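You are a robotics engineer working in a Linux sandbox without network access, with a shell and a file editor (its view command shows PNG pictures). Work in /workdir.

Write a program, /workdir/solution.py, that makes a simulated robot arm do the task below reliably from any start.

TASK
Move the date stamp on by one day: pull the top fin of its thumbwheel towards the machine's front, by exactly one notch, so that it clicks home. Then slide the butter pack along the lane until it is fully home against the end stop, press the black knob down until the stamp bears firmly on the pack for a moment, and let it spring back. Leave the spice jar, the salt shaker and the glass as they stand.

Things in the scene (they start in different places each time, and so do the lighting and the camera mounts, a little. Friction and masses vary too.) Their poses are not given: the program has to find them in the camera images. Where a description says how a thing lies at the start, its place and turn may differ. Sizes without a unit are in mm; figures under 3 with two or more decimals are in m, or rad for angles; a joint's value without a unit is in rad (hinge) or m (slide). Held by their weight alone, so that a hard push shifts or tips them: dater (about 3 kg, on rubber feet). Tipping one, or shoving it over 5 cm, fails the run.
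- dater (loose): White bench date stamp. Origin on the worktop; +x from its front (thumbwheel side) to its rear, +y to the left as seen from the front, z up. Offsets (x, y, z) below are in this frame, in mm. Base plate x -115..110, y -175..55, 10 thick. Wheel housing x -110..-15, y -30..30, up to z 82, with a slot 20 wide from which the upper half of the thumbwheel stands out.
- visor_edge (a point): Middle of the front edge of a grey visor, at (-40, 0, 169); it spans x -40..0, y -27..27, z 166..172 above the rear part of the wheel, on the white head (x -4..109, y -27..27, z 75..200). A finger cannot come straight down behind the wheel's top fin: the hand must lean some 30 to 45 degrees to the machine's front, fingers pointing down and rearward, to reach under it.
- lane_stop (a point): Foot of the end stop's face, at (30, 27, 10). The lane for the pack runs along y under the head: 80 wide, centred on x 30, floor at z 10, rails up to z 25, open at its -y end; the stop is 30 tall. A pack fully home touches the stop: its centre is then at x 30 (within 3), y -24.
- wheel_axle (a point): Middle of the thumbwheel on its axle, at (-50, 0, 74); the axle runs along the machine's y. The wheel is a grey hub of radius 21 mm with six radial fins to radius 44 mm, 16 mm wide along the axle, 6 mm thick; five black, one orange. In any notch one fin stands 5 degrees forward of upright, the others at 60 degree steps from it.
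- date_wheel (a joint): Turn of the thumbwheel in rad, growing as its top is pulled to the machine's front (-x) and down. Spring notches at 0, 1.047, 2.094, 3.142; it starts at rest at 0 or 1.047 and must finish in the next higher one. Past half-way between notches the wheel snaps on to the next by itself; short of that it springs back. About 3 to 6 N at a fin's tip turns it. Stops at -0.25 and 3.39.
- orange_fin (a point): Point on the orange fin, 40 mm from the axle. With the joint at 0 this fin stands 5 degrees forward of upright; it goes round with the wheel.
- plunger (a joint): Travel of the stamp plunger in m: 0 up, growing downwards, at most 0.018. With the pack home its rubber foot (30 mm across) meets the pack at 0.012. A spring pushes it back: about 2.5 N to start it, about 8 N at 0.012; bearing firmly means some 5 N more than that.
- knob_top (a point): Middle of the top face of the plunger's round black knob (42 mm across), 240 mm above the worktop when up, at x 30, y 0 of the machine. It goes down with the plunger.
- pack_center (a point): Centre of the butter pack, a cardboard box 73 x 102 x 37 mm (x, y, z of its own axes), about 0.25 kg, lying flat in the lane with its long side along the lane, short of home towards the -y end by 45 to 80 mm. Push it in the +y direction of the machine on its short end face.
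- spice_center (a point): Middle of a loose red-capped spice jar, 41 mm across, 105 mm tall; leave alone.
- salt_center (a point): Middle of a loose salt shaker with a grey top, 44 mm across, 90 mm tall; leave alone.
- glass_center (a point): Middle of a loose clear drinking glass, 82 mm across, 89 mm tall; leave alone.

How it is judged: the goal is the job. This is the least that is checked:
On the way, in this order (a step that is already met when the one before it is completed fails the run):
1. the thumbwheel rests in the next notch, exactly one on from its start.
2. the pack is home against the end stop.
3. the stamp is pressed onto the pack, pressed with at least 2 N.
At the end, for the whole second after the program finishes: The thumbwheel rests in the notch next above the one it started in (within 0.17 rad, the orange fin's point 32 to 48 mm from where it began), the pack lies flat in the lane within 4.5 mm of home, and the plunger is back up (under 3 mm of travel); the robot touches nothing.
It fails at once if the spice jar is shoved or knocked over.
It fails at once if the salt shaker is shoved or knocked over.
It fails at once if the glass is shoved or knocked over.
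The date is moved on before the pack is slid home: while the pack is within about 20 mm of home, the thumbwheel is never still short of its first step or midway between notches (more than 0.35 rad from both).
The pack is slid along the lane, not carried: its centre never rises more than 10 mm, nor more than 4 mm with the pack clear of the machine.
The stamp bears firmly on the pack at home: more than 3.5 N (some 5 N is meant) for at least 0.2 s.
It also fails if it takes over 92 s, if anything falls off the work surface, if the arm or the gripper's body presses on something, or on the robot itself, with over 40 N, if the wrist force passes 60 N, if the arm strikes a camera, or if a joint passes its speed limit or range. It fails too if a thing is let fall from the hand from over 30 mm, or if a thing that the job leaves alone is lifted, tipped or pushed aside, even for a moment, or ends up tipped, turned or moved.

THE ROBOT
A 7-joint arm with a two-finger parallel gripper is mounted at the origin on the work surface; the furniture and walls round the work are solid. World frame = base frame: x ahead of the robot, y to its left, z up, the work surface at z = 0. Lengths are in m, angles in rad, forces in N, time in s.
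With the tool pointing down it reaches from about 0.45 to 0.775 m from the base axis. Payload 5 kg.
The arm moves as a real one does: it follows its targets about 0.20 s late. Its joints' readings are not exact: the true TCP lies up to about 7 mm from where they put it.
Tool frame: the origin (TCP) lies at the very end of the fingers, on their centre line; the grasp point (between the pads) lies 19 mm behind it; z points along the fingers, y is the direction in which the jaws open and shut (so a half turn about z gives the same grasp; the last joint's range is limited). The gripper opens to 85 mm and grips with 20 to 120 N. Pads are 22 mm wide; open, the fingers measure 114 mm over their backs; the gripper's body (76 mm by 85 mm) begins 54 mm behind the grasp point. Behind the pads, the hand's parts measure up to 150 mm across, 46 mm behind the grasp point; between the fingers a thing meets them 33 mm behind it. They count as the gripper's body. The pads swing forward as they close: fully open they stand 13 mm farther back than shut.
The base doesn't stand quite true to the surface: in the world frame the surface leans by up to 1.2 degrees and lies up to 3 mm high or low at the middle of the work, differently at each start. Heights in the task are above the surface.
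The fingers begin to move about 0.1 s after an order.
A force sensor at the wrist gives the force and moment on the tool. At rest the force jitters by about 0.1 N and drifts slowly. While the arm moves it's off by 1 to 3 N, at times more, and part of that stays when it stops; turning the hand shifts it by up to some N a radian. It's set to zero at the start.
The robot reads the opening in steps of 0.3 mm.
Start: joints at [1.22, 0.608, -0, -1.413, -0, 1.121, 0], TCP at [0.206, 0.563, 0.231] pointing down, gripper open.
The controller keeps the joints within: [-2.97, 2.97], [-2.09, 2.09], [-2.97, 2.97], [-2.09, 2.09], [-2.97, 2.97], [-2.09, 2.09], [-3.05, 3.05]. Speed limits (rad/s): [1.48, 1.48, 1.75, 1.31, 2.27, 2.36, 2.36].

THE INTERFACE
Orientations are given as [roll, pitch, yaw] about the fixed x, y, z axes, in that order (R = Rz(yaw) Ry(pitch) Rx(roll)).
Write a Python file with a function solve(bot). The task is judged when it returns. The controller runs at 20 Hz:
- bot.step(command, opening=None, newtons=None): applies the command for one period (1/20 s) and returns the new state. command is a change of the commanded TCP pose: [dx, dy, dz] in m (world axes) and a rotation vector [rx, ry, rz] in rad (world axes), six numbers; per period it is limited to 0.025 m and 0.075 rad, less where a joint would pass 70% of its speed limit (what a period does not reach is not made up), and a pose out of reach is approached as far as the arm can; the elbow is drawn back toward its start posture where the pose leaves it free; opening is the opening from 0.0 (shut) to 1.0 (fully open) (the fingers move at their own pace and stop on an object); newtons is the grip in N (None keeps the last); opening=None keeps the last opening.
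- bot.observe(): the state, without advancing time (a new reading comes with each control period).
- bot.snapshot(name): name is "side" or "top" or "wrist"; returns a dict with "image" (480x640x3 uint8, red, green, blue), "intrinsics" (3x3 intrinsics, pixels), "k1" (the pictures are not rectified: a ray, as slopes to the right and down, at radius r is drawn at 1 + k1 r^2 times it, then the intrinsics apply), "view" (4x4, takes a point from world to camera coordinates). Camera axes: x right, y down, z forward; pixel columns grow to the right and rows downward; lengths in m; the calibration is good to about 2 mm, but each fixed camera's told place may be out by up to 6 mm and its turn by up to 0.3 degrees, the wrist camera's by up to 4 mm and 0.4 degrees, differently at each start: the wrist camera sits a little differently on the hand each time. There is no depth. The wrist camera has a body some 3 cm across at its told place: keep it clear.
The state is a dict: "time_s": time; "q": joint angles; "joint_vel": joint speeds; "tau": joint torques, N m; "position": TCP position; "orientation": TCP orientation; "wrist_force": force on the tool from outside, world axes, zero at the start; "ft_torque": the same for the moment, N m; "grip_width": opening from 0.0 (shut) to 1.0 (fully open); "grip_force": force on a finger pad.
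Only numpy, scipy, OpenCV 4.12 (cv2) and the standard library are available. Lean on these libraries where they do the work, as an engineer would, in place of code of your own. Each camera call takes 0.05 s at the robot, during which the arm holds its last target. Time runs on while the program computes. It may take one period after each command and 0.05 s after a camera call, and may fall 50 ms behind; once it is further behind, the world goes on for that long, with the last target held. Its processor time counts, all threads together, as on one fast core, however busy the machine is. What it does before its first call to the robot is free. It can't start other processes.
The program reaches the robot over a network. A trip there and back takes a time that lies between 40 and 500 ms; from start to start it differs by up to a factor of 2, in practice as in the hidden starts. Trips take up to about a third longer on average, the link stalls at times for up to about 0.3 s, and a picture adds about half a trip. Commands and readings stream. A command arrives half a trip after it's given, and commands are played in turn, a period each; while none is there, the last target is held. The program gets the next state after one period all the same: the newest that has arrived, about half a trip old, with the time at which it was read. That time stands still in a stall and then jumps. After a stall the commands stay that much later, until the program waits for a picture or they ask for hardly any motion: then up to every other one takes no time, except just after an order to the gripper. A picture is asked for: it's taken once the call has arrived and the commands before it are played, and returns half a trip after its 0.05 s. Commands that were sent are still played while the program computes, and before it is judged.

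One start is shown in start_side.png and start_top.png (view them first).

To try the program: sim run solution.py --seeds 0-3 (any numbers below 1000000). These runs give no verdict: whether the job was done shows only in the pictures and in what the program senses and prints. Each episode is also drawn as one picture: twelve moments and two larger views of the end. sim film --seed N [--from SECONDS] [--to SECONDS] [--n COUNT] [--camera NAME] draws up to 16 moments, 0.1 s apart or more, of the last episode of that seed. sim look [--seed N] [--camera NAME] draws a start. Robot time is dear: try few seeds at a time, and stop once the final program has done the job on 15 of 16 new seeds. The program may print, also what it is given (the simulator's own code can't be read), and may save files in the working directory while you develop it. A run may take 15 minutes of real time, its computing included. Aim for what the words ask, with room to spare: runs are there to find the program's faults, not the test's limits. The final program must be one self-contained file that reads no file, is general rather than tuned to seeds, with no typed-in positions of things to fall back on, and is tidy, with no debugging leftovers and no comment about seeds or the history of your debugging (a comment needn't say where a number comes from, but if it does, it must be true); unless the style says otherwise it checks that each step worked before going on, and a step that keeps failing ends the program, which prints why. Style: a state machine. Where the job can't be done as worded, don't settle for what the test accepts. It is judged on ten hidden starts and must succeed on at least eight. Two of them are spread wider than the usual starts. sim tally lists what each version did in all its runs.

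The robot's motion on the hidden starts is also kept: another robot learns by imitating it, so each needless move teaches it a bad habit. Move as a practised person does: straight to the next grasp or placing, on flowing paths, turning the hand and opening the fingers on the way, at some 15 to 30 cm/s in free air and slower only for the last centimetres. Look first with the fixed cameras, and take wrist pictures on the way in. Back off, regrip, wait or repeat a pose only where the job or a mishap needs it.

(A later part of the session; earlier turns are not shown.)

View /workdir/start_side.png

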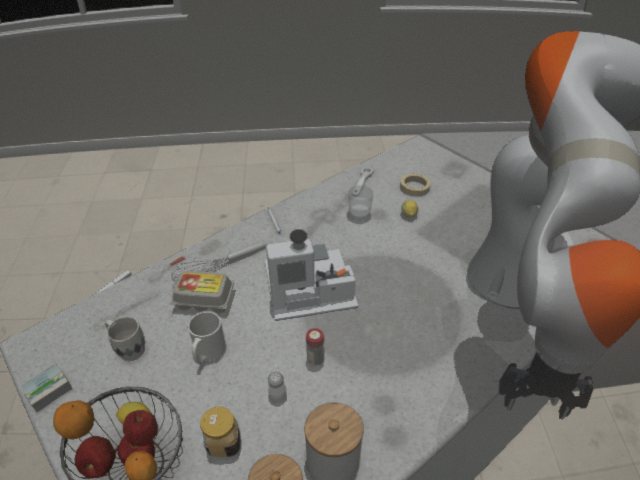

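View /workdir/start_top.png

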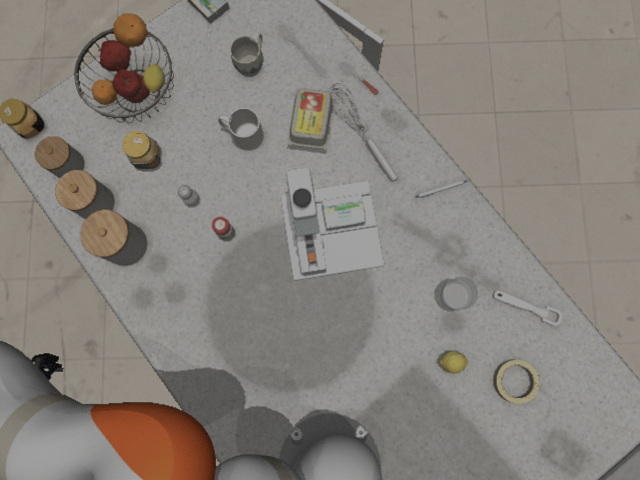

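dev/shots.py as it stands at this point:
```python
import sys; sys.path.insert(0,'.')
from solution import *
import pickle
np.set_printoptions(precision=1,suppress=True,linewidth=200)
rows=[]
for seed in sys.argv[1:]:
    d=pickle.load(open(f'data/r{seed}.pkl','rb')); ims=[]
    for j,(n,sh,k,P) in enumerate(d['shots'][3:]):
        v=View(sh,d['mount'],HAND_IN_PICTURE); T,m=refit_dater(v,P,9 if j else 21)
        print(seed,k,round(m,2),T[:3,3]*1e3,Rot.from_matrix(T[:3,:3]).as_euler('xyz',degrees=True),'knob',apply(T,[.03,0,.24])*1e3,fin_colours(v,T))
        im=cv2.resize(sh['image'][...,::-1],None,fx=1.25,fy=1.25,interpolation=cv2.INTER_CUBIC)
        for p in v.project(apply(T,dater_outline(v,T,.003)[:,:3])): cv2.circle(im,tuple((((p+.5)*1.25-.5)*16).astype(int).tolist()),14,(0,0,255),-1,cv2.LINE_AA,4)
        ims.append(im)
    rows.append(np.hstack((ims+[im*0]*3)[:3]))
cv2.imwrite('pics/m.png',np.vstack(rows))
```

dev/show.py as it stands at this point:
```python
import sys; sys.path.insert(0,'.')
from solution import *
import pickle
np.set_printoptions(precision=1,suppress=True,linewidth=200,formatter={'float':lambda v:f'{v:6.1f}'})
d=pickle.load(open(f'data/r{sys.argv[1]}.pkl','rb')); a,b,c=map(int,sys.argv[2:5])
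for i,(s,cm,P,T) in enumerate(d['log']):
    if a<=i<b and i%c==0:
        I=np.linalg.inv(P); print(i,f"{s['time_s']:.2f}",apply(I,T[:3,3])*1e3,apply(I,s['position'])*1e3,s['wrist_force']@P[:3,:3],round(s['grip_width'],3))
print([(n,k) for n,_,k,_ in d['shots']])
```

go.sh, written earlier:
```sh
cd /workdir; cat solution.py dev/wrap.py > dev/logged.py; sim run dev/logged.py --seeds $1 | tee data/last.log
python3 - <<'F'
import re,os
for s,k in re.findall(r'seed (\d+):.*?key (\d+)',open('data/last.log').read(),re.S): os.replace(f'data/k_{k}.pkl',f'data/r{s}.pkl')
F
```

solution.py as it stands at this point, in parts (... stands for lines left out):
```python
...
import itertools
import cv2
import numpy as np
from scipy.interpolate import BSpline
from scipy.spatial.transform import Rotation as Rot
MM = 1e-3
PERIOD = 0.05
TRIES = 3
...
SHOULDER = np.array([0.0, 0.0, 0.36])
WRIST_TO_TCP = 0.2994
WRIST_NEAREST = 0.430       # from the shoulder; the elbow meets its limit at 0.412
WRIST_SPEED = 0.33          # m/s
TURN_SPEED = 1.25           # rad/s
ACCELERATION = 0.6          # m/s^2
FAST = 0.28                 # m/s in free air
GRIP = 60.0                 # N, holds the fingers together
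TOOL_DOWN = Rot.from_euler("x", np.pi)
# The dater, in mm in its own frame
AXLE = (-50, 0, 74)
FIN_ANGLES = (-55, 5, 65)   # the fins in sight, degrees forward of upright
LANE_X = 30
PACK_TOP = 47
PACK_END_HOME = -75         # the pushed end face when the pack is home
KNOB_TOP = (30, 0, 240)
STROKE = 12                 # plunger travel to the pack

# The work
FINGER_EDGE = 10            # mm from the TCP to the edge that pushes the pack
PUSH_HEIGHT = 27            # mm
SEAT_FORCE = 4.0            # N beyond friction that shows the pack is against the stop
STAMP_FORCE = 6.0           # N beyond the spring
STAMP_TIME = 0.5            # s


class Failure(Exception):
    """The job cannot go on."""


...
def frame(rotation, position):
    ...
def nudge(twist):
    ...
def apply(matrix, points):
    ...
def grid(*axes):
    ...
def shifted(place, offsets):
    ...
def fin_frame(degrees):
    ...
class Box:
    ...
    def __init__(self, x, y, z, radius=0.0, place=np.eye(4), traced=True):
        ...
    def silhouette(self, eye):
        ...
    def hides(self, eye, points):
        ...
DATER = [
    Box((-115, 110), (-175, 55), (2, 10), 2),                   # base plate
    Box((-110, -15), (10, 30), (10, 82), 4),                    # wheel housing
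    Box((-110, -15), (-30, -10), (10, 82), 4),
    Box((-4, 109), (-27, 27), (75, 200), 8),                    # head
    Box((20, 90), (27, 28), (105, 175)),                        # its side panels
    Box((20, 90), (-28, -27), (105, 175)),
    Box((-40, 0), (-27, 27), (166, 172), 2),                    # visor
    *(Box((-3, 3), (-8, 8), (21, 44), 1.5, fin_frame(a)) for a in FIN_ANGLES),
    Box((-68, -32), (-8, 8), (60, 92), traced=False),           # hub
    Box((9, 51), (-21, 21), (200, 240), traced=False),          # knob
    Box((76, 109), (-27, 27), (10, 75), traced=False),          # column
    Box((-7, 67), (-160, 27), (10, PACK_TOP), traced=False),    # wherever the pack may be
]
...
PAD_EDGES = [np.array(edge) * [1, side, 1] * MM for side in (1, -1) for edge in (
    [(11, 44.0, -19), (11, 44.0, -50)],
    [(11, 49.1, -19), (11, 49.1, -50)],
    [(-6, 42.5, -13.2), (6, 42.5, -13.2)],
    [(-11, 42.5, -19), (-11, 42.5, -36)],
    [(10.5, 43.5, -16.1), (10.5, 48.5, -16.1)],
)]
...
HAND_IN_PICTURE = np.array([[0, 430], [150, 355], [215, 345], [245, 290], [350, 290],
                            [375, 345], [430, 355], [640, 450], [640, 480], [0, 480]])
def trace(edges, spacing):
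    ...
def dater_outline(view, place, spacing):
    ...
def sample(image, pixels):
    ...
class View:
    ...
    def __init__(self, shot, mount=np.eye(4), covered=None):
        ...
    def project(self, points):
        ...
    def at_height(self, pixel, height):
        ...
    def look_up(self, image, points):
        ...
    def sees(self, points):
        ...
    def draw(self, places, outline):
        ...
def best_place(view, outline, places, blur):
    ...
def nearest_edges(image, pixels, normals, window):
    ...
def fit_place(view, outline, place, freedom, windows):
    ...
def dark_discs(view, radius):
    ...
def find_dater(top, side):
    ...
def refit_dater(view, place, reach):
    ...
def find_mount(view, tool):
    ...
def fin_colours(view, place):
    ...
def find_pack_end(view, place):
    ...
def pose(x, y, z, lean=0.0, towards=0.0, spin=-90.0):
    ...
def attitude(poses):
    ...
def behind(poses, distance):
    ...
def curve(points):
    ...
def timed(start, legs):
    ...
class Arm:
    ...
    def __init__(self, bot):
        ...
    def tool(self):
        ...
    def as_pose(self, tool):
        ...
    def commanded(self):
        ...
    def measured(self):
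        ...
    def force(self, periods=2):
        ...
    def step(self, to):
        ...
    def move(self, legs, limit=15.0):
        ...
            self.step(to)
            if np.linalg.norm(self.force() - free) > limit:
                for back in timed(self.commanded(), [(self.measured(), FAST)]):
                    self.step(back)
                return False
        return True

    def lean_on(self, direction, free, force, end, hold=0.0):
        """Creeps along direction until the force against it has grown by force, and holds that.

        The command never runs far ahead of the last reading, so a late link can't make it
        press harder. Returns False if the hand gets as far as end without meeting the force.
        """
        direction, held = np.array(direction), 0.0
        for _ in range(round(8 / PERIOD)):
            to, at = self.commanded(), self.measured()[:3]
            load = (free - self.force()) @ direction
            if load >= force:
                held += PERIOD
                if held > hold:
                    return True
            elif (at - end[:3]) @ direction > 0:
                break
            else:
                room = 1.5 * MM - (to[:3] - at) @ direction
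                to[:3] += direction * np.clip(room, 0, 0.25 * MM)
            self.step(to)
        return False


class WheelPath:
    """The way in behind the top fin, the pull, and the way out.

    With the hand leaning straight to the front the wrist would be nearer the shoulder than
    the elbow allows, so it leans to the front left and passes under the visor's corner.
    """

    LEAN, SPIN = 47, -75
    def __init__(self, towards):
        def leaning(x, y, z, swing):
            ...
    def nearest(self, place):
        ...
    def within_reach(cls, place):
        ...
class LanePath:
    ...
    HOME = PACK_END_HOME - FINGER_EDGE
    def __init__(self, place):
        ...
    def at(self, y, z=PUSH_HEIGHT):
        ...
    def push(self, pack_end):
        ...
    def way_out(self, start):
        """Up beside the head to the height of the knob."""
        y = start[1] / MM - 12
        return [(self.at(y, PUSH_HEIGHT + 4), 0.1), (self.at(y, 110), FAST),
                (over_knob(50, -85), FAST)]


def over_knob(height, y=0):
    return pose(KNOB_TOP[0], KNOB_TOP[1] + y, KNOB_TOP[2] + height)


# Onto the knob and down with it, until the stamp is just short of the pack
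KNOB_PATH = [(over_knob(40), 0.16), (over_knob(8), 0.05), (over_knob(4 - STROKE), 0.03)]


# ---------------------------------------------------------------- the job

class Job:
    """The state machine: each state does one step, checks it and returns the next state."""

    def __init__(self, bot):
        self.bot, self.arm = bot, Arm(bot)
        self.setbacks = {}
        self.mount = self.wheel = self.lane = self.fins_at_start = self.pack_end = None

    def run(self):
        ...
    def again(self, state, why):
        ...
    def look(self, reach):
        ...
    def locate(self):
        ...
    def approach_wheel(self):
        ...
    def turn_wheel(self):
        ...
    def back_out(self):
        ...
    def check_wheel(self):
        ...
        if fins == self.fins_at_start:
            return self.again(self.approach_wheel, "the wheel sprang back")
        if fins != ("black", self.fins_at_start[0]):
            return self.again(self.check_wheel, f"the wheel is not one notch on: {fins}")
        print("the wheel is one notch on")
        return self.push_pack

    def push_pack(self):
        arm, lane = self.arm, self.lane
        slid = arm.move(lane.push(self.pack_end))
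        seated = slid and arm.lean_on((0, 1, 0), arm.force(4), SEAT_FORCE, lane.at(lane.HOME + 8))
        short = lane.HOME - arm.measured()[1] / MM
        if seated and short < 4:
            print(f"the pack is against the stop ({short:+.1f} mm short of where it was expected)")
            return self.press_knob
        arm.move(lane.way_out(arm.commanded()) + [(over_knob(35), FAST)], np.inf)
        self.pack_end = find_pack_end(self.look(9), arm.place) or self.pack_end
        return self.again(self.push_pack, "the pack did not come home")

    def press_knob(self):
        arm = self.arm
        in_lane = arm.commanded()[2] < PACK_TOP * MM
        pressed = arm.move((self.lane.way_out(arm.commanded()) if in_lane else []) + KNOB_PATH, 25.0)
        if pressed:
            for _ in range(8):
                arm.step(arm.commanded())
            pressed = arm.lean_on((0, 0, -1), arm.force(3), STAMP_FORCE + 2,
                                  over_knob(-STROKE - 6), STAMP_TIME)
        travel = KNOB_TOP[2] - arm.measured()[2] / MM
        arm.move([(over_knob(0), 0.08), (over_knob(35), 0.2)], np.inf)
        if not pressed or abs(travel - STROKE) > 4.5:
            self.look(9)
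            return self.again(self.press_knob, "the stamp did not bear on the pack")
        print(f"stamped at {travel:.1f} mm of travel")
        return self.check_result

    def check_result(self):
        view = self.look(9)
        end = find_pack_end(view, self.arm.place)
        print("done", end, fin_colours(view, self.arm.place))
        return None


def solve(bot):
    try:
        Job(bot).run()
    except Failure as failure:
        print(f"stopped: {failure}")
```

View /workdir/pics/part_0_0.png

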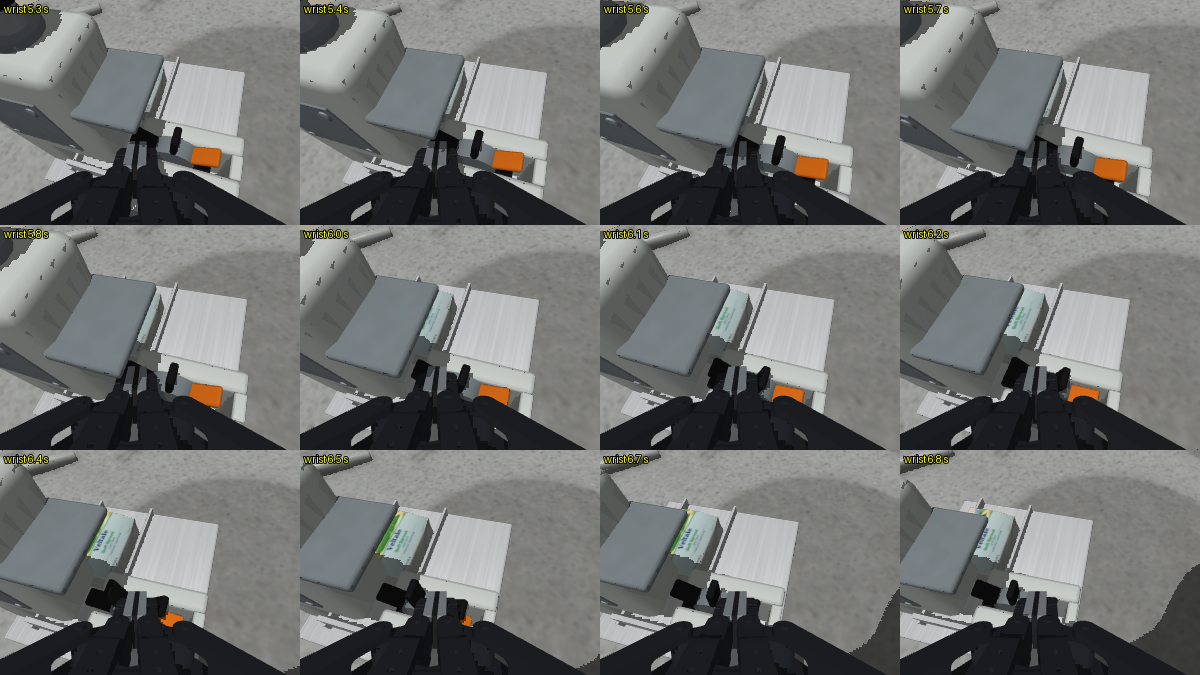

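```bash
cd /workdir; python3 - <<'E'
s=open('solution.py').read()
a=s.index('    def lean_on'); b=s.index('class WheelPath')
s=s[:a]+'''    def creep(self, axis, goal, stride, lead):
        """One period's move towards goal along an axis, at most lead ahead of the last reading.

        So a late link can't make the hand press harder.
        """
        to = self.commanded()
        sign = np.sign(goal - to[axis])
        room = lead - sign * (to[axis] - self.measured()[axis])
        to[axis] += sign * np.clip(room, 0, min(stride, abs(goal - to[axis])))
        self.step(to)


'''+s[b:]
a=s.index('    def push_pack'); b=s.index('    def check_result')
s=s[:a]+'''    def push_pack(self):
        if self.arm.move(self.lane.push(self.pack_end)):
            return self.seat_pack
        return self.leave_lane

    def seat_pack(self):
        arm = self.arm
        sliding = arm.force(4)[1]
        for _ in periods(4):
            arm.creep(1, (LanePath.HOME + 8) * MM, 0.3 * MM, 1.5 * MM)
            if sliding - arm.force()[1] > SEAT_FORCE:
                short = LanePath.HOME - arm.measured()[1] / MM
                if short > 4:
                    break
                print(f"the pack is against the stop, {short:+.1f} mm from where the picture put it")
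                return self.approach_knob
        return self.leave_lane

    def leave_lane(self):
        self.arm.move(self.lane.way_out(self.arm.commanded()) + [(over_knob(35), FAST)], np.inf)
        self.pack_end = find_pack_end(self.look(9), self.arm.place) or self.pack_end
        return self.again(self.push_pack, "the pack did not come home")

    def approach_knob(self):
        start = self.arm.commanded()
        way = self.lane.way_out(start) if start[2] < PACK_TOP * MM else []
        if not self.arm.move(way + [(over_knob(40), 0.16), (over_knob(8), 0.06)], 25.0):
            raise Failure("the hand met something on its way to the knob")
        return self.press_knob

    def press_knob(self):
        """Goes down until the stamp is at the pack; the spring's preload shows where the stroke began."""
        arm = self.arm
        heights, loads, bottom = [], [], (KNOB_TOP[2] - STROKE + 3) * MM
        self.knob_top = None
        for _ in periods(4):
            arm.creep(2, bottom, 1.0 * MM, 7 * MM)
            height = arm.measured()[2]
            if height < (KNOB_TOP[2] + 14) * MM:
                heights.append(height)
                loads.append(arm.force(1)[2])
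            if self.knob_top is None and len(loads) > 2 and loads[-1] - np.median(loads[:3]) > 2.8:
                touch = np.diff(loads).argmax()
                self.knob_top = heights[touch] - 0.3 * MM
                self.free = np.mean(loads[:touch + 1][-3:])
                bottom = self.knob_top - STROKE * MM
            if self.knob_top is not None and height < bottom + 3 * MM:
                print(f"knob {self.knob_top / MM:.1f} free {self.free:.1f}")
                self.spring = np.mean(loads[-3:]) + SPRING_RATE * (np.mean(heights[-3:]) - bottom)
                return self.bear_on_pack
        return self.release_knob

    def bear_on_pack(self):
        arm, firm = self.arm, 0.0
        for _ in periods(8):
            load = arm.force()[2] - self.spring
            to = arm.commanded()
            to[2] -= np.clip(0.007 * (STAMP_FORCE - load), -0.1, 0.05) * MM
            arm.step(to)
            firm = firm + PERIOD if load > STAMP_FORCE - 1.5 else 0.0
            travel = (self.knob_top - arm.measured()[2]) / MM
            if travel > STROKE + 4:
                break
            if firm > STAMP_TIME:
                print(f"stamped with {load:.1f} N at {travel:.1f} mm of travel, spring {self.spring-self.free:.1f}")
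                self.stamped = True
                break
        return self.release_knob

    def release_knob(self):
        self.arm.move([(over_knob(0), 0.08), (over_knob(35), 0.2)], np.inf)
        if self.stamped:
            return self.check_result
        self.look(9)
        return self.again(self.approach_knob, "the stamp did not bear on the pack")

'''+s[b:]
a=s.index('# Onto the knob and down'); b=s.index('# ---------------------------------------------------------------- the job')
s=s[:a]+'''def periods(seconds):
    return range(round(seconds / PERIOD))


'''+s[b:]
s=s.replace("        self.setbacks = {}\n","        self.setbacks = {}\n        self.stamped = False\n")
s=s.replace("STROKE = 12                 # plunger travel to the pack\n","STROKE = 12                 # plunger travel to the pack\nSPRING_RATE = 460           # N/m\n")
s=s.replace('''        return [(self.at(y, PUSH_HEIGHT + 4), 0.1), (self.at(y, 110), FAST),''','''        return [(self.at(y), 0.1), (self.at(y, 50), 0.2), (self.at(y, 110), FAST),''')
s=s.replace("STAMP_TIME = 0.5 ","STAMP_TIME = 0.4 ")
open('solution.py','w').write(s)
w=open('dev/wrap.py').read()
w=w.replace("        k=int(","        end=bot.snapshot('side')\n        k=int(").replace("dict(log=","dict(end=end,log=")
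open('dev/wrap.py','w').write(w)
E
sh dev/go.sh 4-6 
```

```text
seed 4: ran (19.17 s, 0.21 s of it while the program computed)
  peaks (forces smoothed over 0.04 s; joint_speed as a share of its limit): {'wrist_N': 15.71, 'joint_speed': 0.45}
  printed:
    the wheel is one notch on
    the pack is against the stop, -0.1 mm from where the picture put it
    knob 243.1 free 0.5
    stamped with 7.7 N at 12.4 mm of travel, spring 7.3
    done -73.5 ('black', 'black')
    key 43950
seed 5: ran (19.52 s, 0.17 s of it while the program computed)
  peaks (forces smoothed over 0.04 s; joint_speed as a share of its limit): {'wrist_N': 18.45, 'joint_speed': 0.5}
  printed:
    the wheel is one notch on
    the pack is against the stop, +0.3 mm from where the picture put it
    knob 244.8 free 0.3
    stamped with 10.4 N at 12.1 mm of travel, spring 7.7
    done -73.5 ('black', 'orange')
    key 29790
seed 6: ran (19.53 s, 0.19 s of it while the program computed)
  peaks (forces smoothed over 0.04 s; joint_speed as a share of its limit): {'wrist_N': 17.28, 'joint_speed': 0.56}
  printed:
    the wheel is one notch on
    the pack is against the stop, -0.1 mm from where the picture put it
    knob 243.9 free 0.3
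    stamped with 9.2 N at 11.9 mm of travel, spring 7.6
    done -73.5 ('unclear', 'black')
    key 8263
seed 4 drawn, picture: /workdir/pics/film_19_4.png
seed 5 drawn, picture: /workdir/pics/film_19_5.png
seed 6 drawn, picture: /workdir/pics/film_19_6.png
3 run
```

```bash
cd /workdir; python3 dev/shots.py 4 5 6; python3 dev/show.py 5 245 400 1; cat > dev/moved.py <<'E'
import sys; sys.path.insert(0,'.')
from solution import *
import pickle
np.set_printoptions(precision=1,suppress=True,linewidth=200)
ims=[]
for seed in sys.argv[1:]:
    d=pickle.load(open(f'data/r{seed}.pkl','rb')); a=View(d['shots'][1][1]); b=View(d['end']); P=d['place']; T=[]
    for v in(a,b):
        Q=best_place(v,dater_outline(v,P,.006),shifted(P,grid(range(-16,17,2),range(-16,17,2),(0,))),1.2) if v is a else Q
        Q,m=fit_place(v,dater_outline(v,Q,.003),Q,[.01,.01,.0001,.0001,.0001,.03],(3,2,2)); T.append(Q)
    E=np.linalg.inv(T[0])@T[1]; L=d['log']; F=np.array([s['wrist_force']@p[:3,:3] for s,_,p,_ in L]); k1,k2=d['shots'][3][2],d['shots'][4][2]
    W=F[k1:k2]-F[k1:k1+5].mean(0); X=np.array([apply(np.linalg.inv(p),s['position']) for s,_,p,_ in L])*1e3; n=np.linalg.norm(W,axis=1); on=np.nonzero(n>3)[0]+k1
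    print(seed,'dater moved',E[:2,3]*1e3,Rot.from_matrix(E[:3,:3]).as_rotvec(degrees=True)[2].round(2),'wheel peak',W[n.argmax()],'contact',X[on[0]],X[on[-1]])
    c=a.project(apply(P,[0,0,.05])).astype(int); cr=lambda v:cv2.resize(v.image[max(c[1]-130,0):,:,::-1][:240,max(c[0]-130,0):][:,:260].astype(np.uint8),(520,480))
    ims.append(np.vstack([cr(a),cr(b)]))
cv2.imwrite('pics/m2.png',np.hstack(ims))
E
python3 dev/moved.py 4 5 6
```

View /workdir/pics/m.png

```text
4 57 0.8 [609.8  49.7   5.1] [  0.3  -0.  -10.1] knob [639.   43.1 245.1] ('black', 'orange')
4 128 0.73 [606.3  47.6   2.9] [ -0.3   0.1 -10.1] knob [636.6  43.4 242.9] ('black', 'black')
4 322 0.74 [605.1  48.3   0.6] [-0.4  0.5 -9.9] knob [636.9  44.4 240.4] ('black', 'black')
5 56 0.68 [484.9  85.    1.3] [ 1.3 -0.5 -5.7] knob [512.   76.8 241.5] ('orange', 'black')
5 126 0.83 [479.2  84.7  -1.1] [ 1.1 -0.2 -5.2] knob [508.1  77.5 239. ] ('black', 'orange')
5 323 0.77 [478.5  84.9  -0.5] [ 0.9  0.1 -5.1] knob [508.6  78.5 239.4] ('black', 'orange')
6 55 0.82 [547.6   9.9   4.2] [ 0.8  0.1 -3.4] knob [577.7   4.8 244.1] ('black', 'orange')
6 125 0.79 [544.    7.8   1.6] [ 0.2  0.5 -3.4] knob [575.9   5.  241.4] ('black', 'black')
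6 324 0.8 [543.1   8.2   0.1] [-0.   0.7 -3.4] knob [576.1   6.3 239.7] ('unclear', 'black')
245 13.78 [  30.0  -66.0  278.4] [  30.8  -91.7  176.3] [   1.1   -2.6   -0.1] 0.0
246 13.83 [  30.0  -55.7  284.0] [  30.8  -90.5  192.0] [   1.2   -2.9   -0.0] 0.0
247 13.88 [  30.0  -44.6  285.2] [  30.8  -89.2  205.5] [   1.1   -2.5    0.2] 0.0
248 13.92 [  30.0  -34.2  283.7] [  30.8  -88.0  214.4] [   1.4   -2.5    0.2] 0.0
249 13.98 [  30.0  -24.9  281.2] [  30.8  -84.7  231.8] [   1.8   -2.8   -0.1] 0.0
250 14.03 [  30.0  -16.9  277.6] [  30.8  -81.8  242.2] [   1.3   -2.9    0.1] 0.0
251 14.08 [  30.0  -10.5  273.1] [  30.8  -76.1  255.5] [   0.5   -3.1    0.5] 0.0
252 14.12 [  30.0   -5.9  268.1] [  30.8  -70.6  263.6] [  -0.1   -2.2    2.3] 0.0
253 14.18 [  30.0   -3.0  263.1] [  30.8  -61.4  272.1] [   0.5   -1.4    2.7] 0.0
254 14.23 [  30.0   -1.3  258.4] [  30.8  -52.6  276.4] [   1.7   -1.5    2.1] 0.0
255 14.28 [  30.0   -0.5  254.3] [  30.7  -45.0  278.2] [   1.5   -1.6    1.3] 0.0
256 14.33 [  30.0   -0.1  250.9] [  30.7  -34.7  278.5] [   1.4   -1.2    1.6] 0.0
257 14.37 [  30.0   -0.0  248.7] [  30.6  -29.2  277.7] [   1.3   -1.4    0.9] 0.0
258 14.43 [  30.0    0.0  248.0] [  30.5  -20.7  274.8] [   2.0   -0.9    1.1] 0.0
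259 14.48 [  30.0    0.0  248.0] [  30.4  -13.9  270.8] [   1.3   -1.1    0.4] 0.0
260 14.53 [  30.0   -0.0  248.0] [  30.3   -9.5  266.8] [   0.8   -0.8    0.5] 0.0
261 14.58 [  30.0   -0.0  248.0] [  30.2   -6.3  262.7] [   1.5   -1.3    0.2] 0.0
262 14.60 [  30.0   -0.0  248.0] [  30.2   -5.4  261.4] [   1.2   -1.4   -0.3] 0.0
263 14.68 [  30.0   -0.0  248.0] [  30.1   -2.5  255.4] [   1.2   -1.6   -0.0] 0.0
264 14.73 [  30.0   -0.0  248.0] [  30.0   -1.6  252.9] [   1.2   -1.3   -0.4] 0.0
265 14.76 [  30.0   -0.0  248.0] [  30.0   -1.2  251.9] [   1.3   -1.8   -0.1] 0.0
266 14.83 [  30.0   -0.0  247.0] [  30.0   -0.6  249.9] [   1.0   -2.0    0.3] 0.0
267 14.88 [  30.0   -0.0  246.0] [  30.0   -0.4  249.2] [   1.1   -1.9    0.1] 0.0
268 14.93 [  30.0   -0.0  245.0] [  30.0   -0.2  248.8] [   1.2   -2.1    0.1] 0.0
269 14.97 [  30.0   -0.0  244.0] [  30.0   -0.1  248.4] [   1.2   -1.8    0.5] 0.0
270 15.01 [  30.0   -0.0  243.0] [  30.0   -0.1  248.2] [   1.1   -1.7    0.7] 0.0
271 15.07 [  30.0   -0.0  242.0] [  30.0   -0.0  247.4] [   1.0   -1.8    0.5] 0.0
272 15.12 [  30.0   -0.0  241.2] [  30.0   -0.0  246.7] [   1.1   -2.1    0.2] 0.0
273 15.18 [  30.0   -0.0  240.4] [  30.0   -0.0  245.7] [   0.9   -1.7    0.4] 0.0
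274 15.22 [  30.0   -0.0  239.7] [  30.0   -0.0  245.1] [   0.7   -2.0    0.2] 0.0
275 15.26 [  30.0   -0.0  238.7] [  30.0   -0.0  244.4] [   0.5   -2.0    2.9] 0.0
276 15.26 [  30.0   -0.0  238.1] [  30.0   -0.0  244.4] [   0.5   -2.0    2.9] 0.0
277 15.38 [  30.0   -0.0  237.4] [  30.0    0.0  242.2] [   0.5   -2.2    3.5] 0.0
278 15.43 [  30.0   -0.0  237.4] [  30.0    0.0  241.5] [   0.8   -2.1    3.9] 0.0
279 15.47 [  30.0   -0.0  236.4] [  30.0    0.0  240.7] [   0.2   -2.1    4.3] 0.0
280 15.53 [  30.0   -0.0  235.4] [  30.0    0.0  240.0] [   0.2   -2.0    4.5] 0.0
281 15.58 [  30.0   -0.0  234.4] [  30.1    0.0  239.4] [   0.2   -2.3    4.9] 0.0
282 15.62 [  30.0   -0.0  233.4] [  30.1    0.0  239.0] [   0.2   -1.8    4.8] 0.0
283 15.65 [  30.0   -0.0  232.8] [  30.1    0.0  238.5] [   0.4   -2.4    5.4] 0.0
284 15.73 [  30.0   -0.0  232.8] [  30.1    0.0  237.2] [   0.2   -2.3    5.8] 0.0
285 15.78 [  30.0   -0.0  232.8] [  30.1    0.0  236.4] [   0.1   -2.4    6.3] 0.0
286 15.83 [  30.0   -0.0  232.8] [  30.1    0.0  235.5] [   0.3   -2.5    6.8] 0.0
287 15.88 [  30.0   -0.0  232.8] [  30.1    0.0  234.7] [   0.0   -2.2    6.9] 0.0
288 15.93 [  30.0   -0.0  232.8] [  30.1    0.0  234.1] [  -0.2   -2.3    7.3] 0.0
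289 15.97 [  30.0   -0.0  232.7] [  30.1    0.0  233.8] [  -0.1   -2.6    7.3] 0.0
290 16.02 [  30.0   -0.0  232.7] [  30.1    0.0  233.5] [  -0.1   -2.6    7.5] 0.0
291 16.07 [  30.0   -0.0  232.6] [  30.1    0.0  233.3] [  -0.1   -2.4    7.7] 0.0
292 16.10 [  30.0   -0.0  232.6] [  30.1    0.0  233.3] [  -0.2   -2.5    7.8] 0.0
293 16.18 [  30.0   -0.0  232.6] [  30.1    0.0  233.1] [  -0.3   -2.4    7.9] 0.0
294 16.23 [  30.0   -0.0  232.5] [  30.1    0.0  233.0] [  -0.4   -2.2    7.8] 0.0
295 16.27 [  30.0   -0.0  232.5] [  30.1    0.0  233.0] [  -0.2   -2.6    7.7] 0.0
296 16.33 [  30.0   -0.0  232.4] [  30.1    0.0  232.9] [  -0.3   -2.5    7.7] 0.0
297 16.38 [  30.0   -0.0  232.4] [  30.1    0.0  232.9] [  -0.5   -2.5    9.5] 0.0
298 16.43 [  30.0   -0.0  232.3] [  30.1    0.0  232.9] [  -0.5   -2.6   10.2] 0.0
299 16.48 [  30.0   -0.0  232.3] [  30.1    0.0  232.9] [  -0.9   -2.8   11.3] 0.0
300 16.53 [  30.0   -0.0  232.3] [  30.1    0.0  232.8] [  -1.0   -2.7   12.6] 0.0
301 16.58 [  30.0   -0.0  232.3] [  30.1    0.0  232.8] [  -1.1   -2.7   13.5] 0.0
302 16.63 [  30.0   -0.0  232.2] [  30.1    0.0  232.8] [  -1.7   -2.7   14.6] 0.0
303 16.68 [  30.0   -0.0  232.2] [  30.1    0.0  232.8] [  -1.6   -2.9   15.5] 0.0
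304 16.73 [  30.0   -0.0  232.2] [  30.2    0.0  232.8] [  -1.7   -2.8   16.3] 0.0
305 16.77 [  30.0   -0.0  232.2] [  30.2    0.0  232.8] [  -2.0   -2.7   16.8] 0.0
306 16.82 [  30.0   -0.0  232.3] [  30.2    0.0  232.8] [  -2.1   -2.9   17.4] 0.0
307 16.85 [  30.0   -0.0  232.3] [  30.2    0.0  232.8] [  -2.0   -3.0   17.6] 0.0
308 16.93 [  30.0   -0.0  232.3] [  30.2    0.0  232.8] [  -2.2   -3.0   18.4] 0.0
309 16.98 [  30.0   -0.0  232.3] [  30.2    0.0  232.8] [  -2.1   -3.0   18.2] 0.0
310 17.03 [  30.0   -0.0  232.4] [  30.2    0.0  232.8] [  -2.2   -3.1   18.1] 0.0
311 17.08 [  30.0   -0.0  232.4] [  30.2    0.0  232.8] [  -2.2   -3.1   18.0] 0.0
312 17.12 [  30.0   -0.0  233.0] [  30.2    0.0  232.8] [  -2.0   -3.2   17.9] 0.0
313 17.18 [  30.0   -0.0  234.9] [  30.2    0.0  232.8] [  -2.2   -3.0   17.3] 0.0
314 17.23 [  30.0   -0.0  238.1] [  30.1    0.0  232.8] [  -2.3   -3.1   17.0] 0.0
315 17.26 [  30.0   -0.0  242.4] [  30.1    0.0  232.8] [  -2.1   -3.0   16.1] 0.0
316 17.32 [  30.0   -0.0  247.2] [  30.1   -0.0  232.9] [  -0.8   -2.8    7.5] 0.0
317 17.38 [  30.0   -0.0  252.7] [  30.0   -0.0  233.6] [  -0.1   -2.5    6.9] 0.0
318 17.43 [  30.0    0.0  259.0] [  30.0   -0.0  235.1] [   0.3   -2.5    5.9] 0.0
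319 17.48 [  30.0    0.0  264.8] [  30.0   -0.0  237.5] [   0.3   -2.9    4.5] 0.0
320 17.52 [  30.0    0.0  269.2] [  30.0   -0.0  240.0] [   0.5   -2.7    3.8] 0.0
321 17.58 [  30.0    0.0  272.4] [  30.0   -0.0  244.5] [   0.5   -2.7    1.5] 0.0
322 17.63 [  30.0    0.0  274.3] [  30.0   -0.0  249.1] [   0.8   -2.1   -0.5] 0.0
[('top', 0), ('side', 0), ('wrist', 0), ('wrist', 56), ('wrist', 126), ('wrist', 323)]
4 dater moved [-2.2 -0.7] 0.19 wheel peak [ 9.6  3.2 -7.1] contact [-35.2   4.7 107.5] [-60.4   1.7 108.4]
5 dater moved [-4.3 -1.1] 0.64 wheel peak [ 9.7  1.3 -7.1] contact [-36.6   4.5 107.6] [-62.6   1.7 108.4]
6 dater moved [-2.2 -2.3] 0.67 wheel peak [10.7  1.3 -8.4] contact [-37.2   4.4 107.6] [-59.8   1.9 108.4]
```

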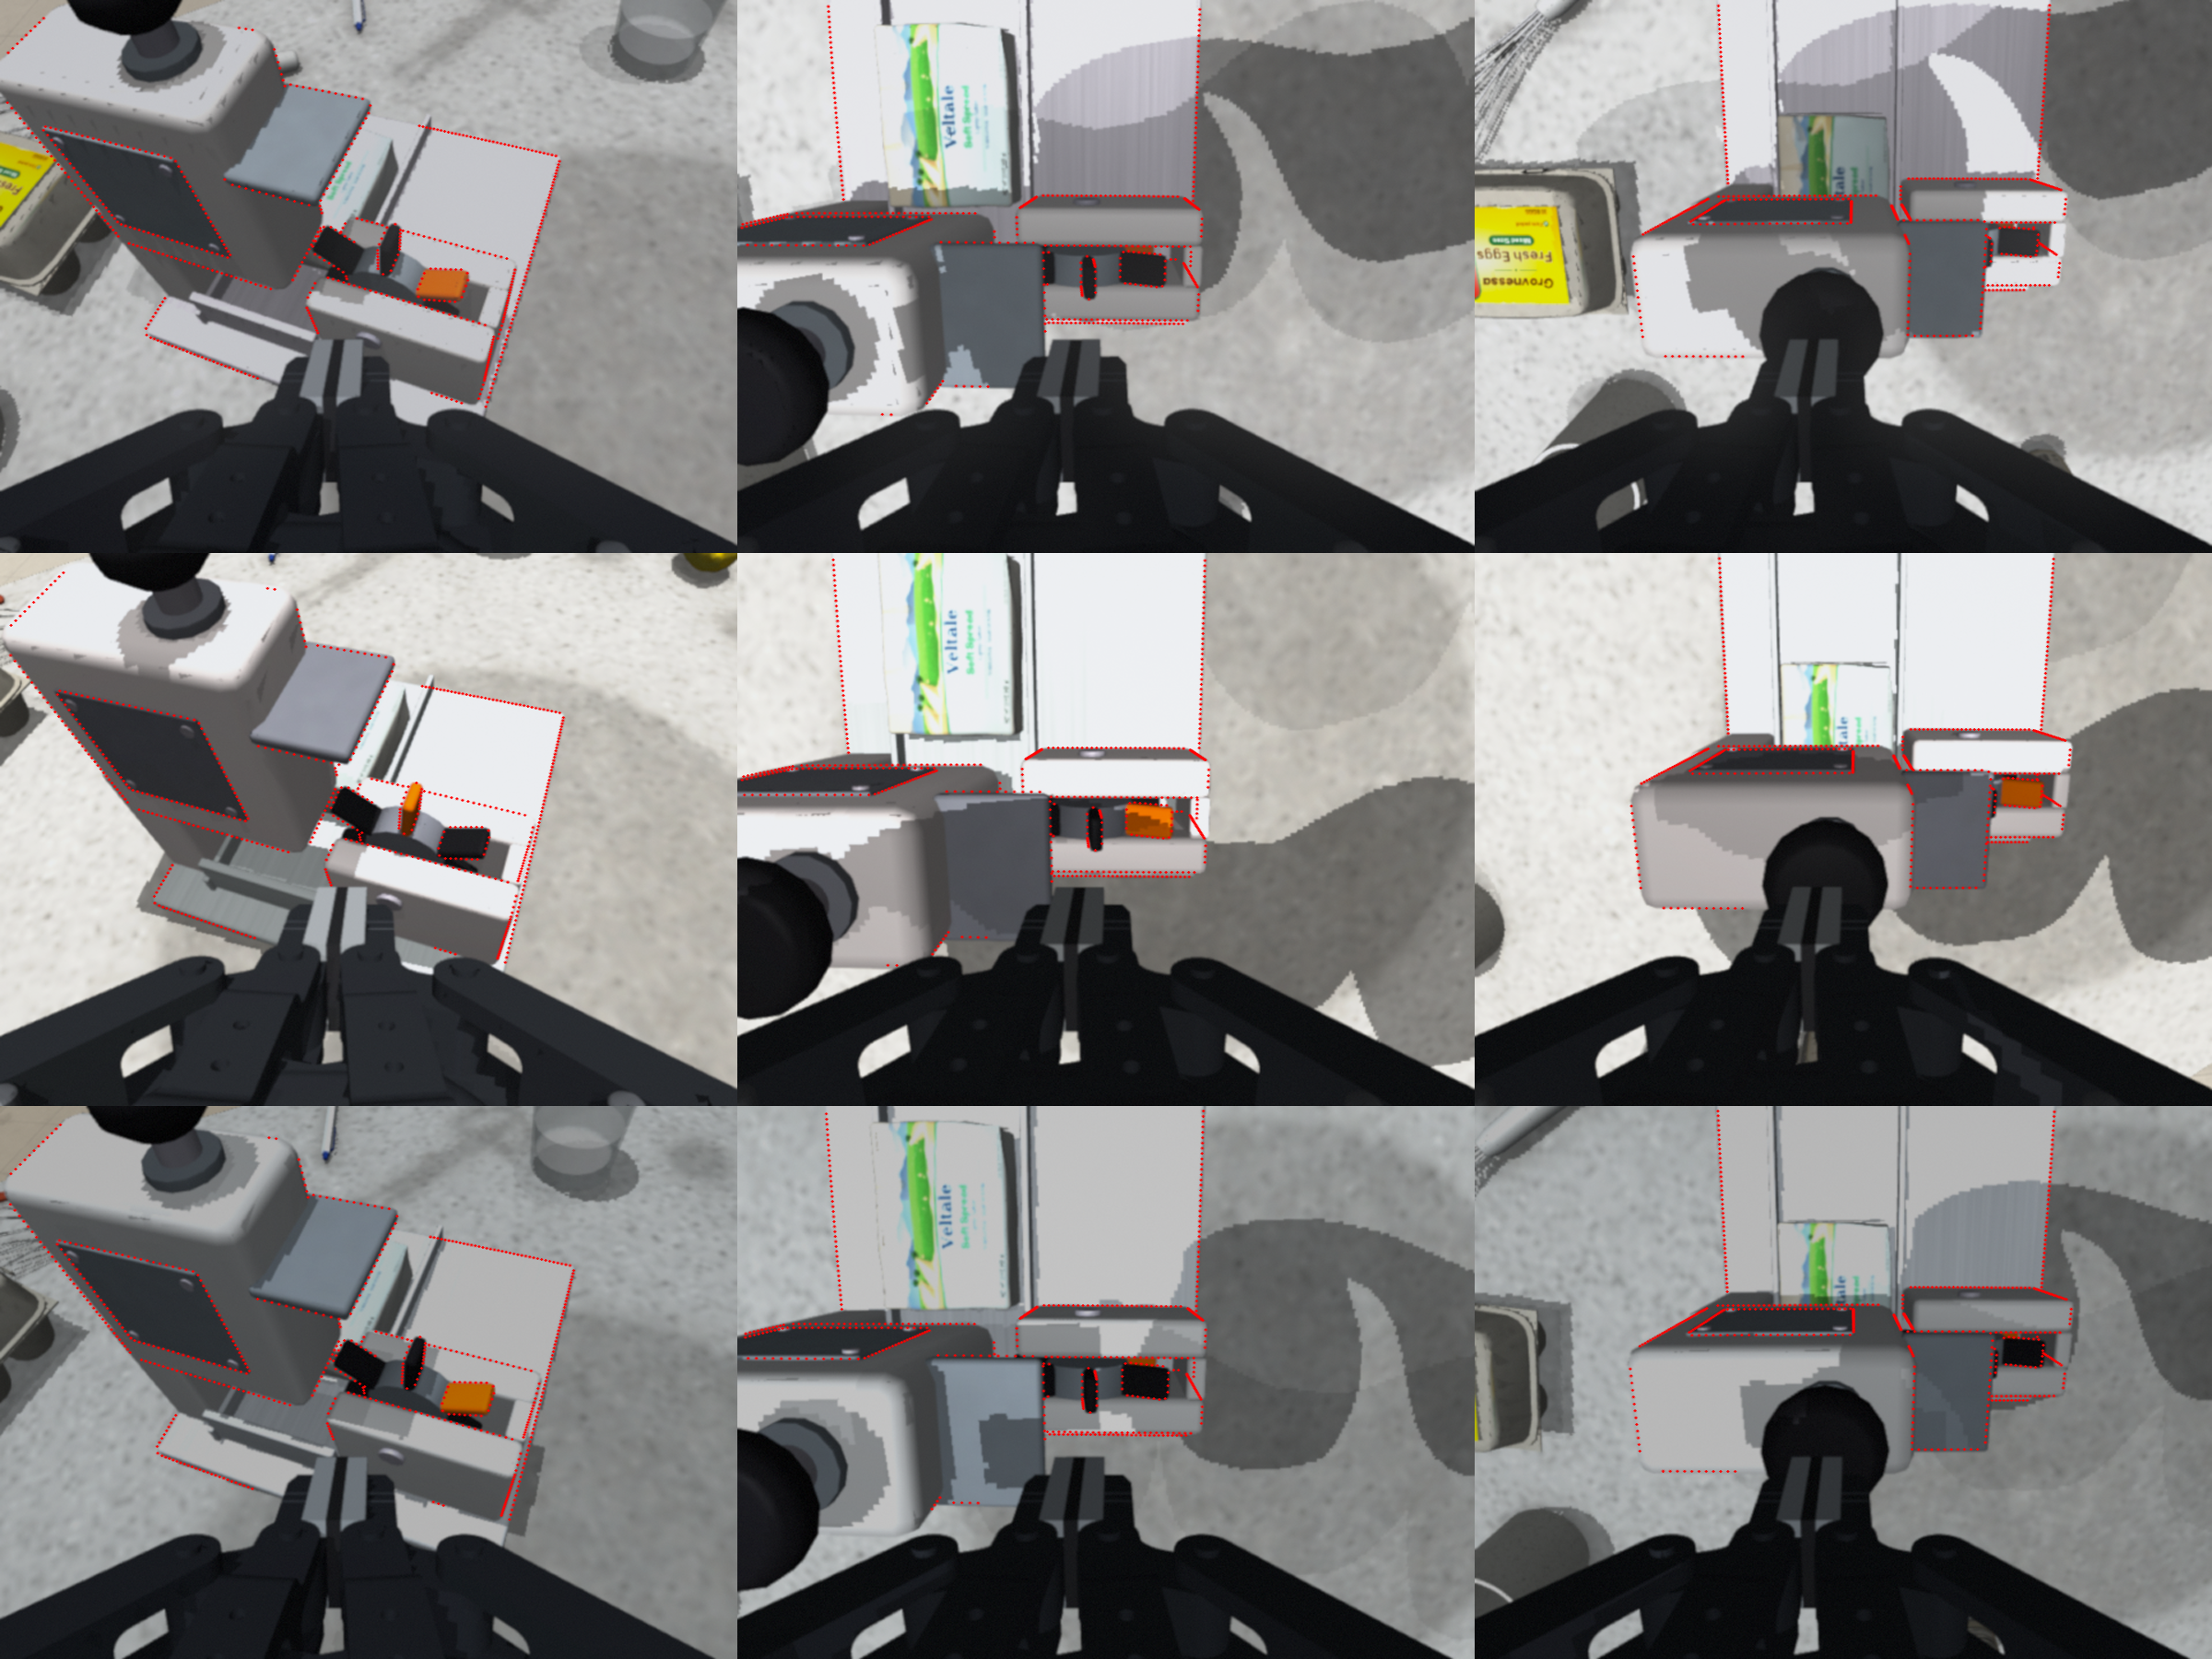

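```bash
cd /workdir; cat solution.py - > dev/touch.py <<'E'

import pickle
def solve(bot):
    j=Job(bot); j.locate(); j.approach_wheel(); a=j.arm; shots=[]
    def touch(p,name,axis=2,sg=-1):
        for _ in range(8): a.step(a.commanded())
        f=a.force(3)[axis]
        for _ in periods(8):
            a.creep(axis,a.commanded()[axis]+sg*.03,.3*MM,1.6*MM)
            if -sg*(a.force(1)[axis]-f)>3: break
        print(name,(a.measured()[:3]*1e3).round(1),a.force(1).round(1))
    def L(x,y,z): return pose(x,y,z,47,65,-75)
    a.move([(L(-100,30,130),.2),(L(-100,15,99),.1)]); touch(0,'leaned housing 82')
    a.move([(L(-100,15,150),.2),(pose(-55,0,215),FAST)],99); j.look(9)
    a.move([(pose(-95,-20,180),.2),(pose(-95,-20,90),.15)]); touch(0,'housing 82')
    a.move([(pose(-90,-20,130),.2),(pose(-80,-110,120),.2),(pose(-80,-110,18),.15)],99); touch(0,'plate 10')
    a.move([(pose(-80,-110,260),.25),(pose(88,-60,290),.25),(pose(88,0,270),.2),(pose(88,0,208),.15)],99); touch(0,'head 200')
    sh=bot.snapshot('wrist')
    a.move([(pose(88,0,250),.2)],99)
    pickle.dump((sh,j.mount,a.place),open('data/touch.pkl','wb'))
E
sim run dev/touch.py --seeds 0
```

```text
seed 0: stopped at 11.23 s: the arm or the gripper's body pressed on something with over 40 N (gripper body on dater_c11) (11.23 s, 0.16 s of it while the program computed)
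  peaks (forces smoothed over 0.04 s; joint_speed as a share of its limit): {'wrist_N': 40.72, 'joint_speed': 0.47}
  printed:
    leaned housing 82 [-100.    15.    92.1] [ 0.4 -4.1  5. ]
seed 0 drawn, picture: /workdir/pics/film_20_0.png
1 run
```

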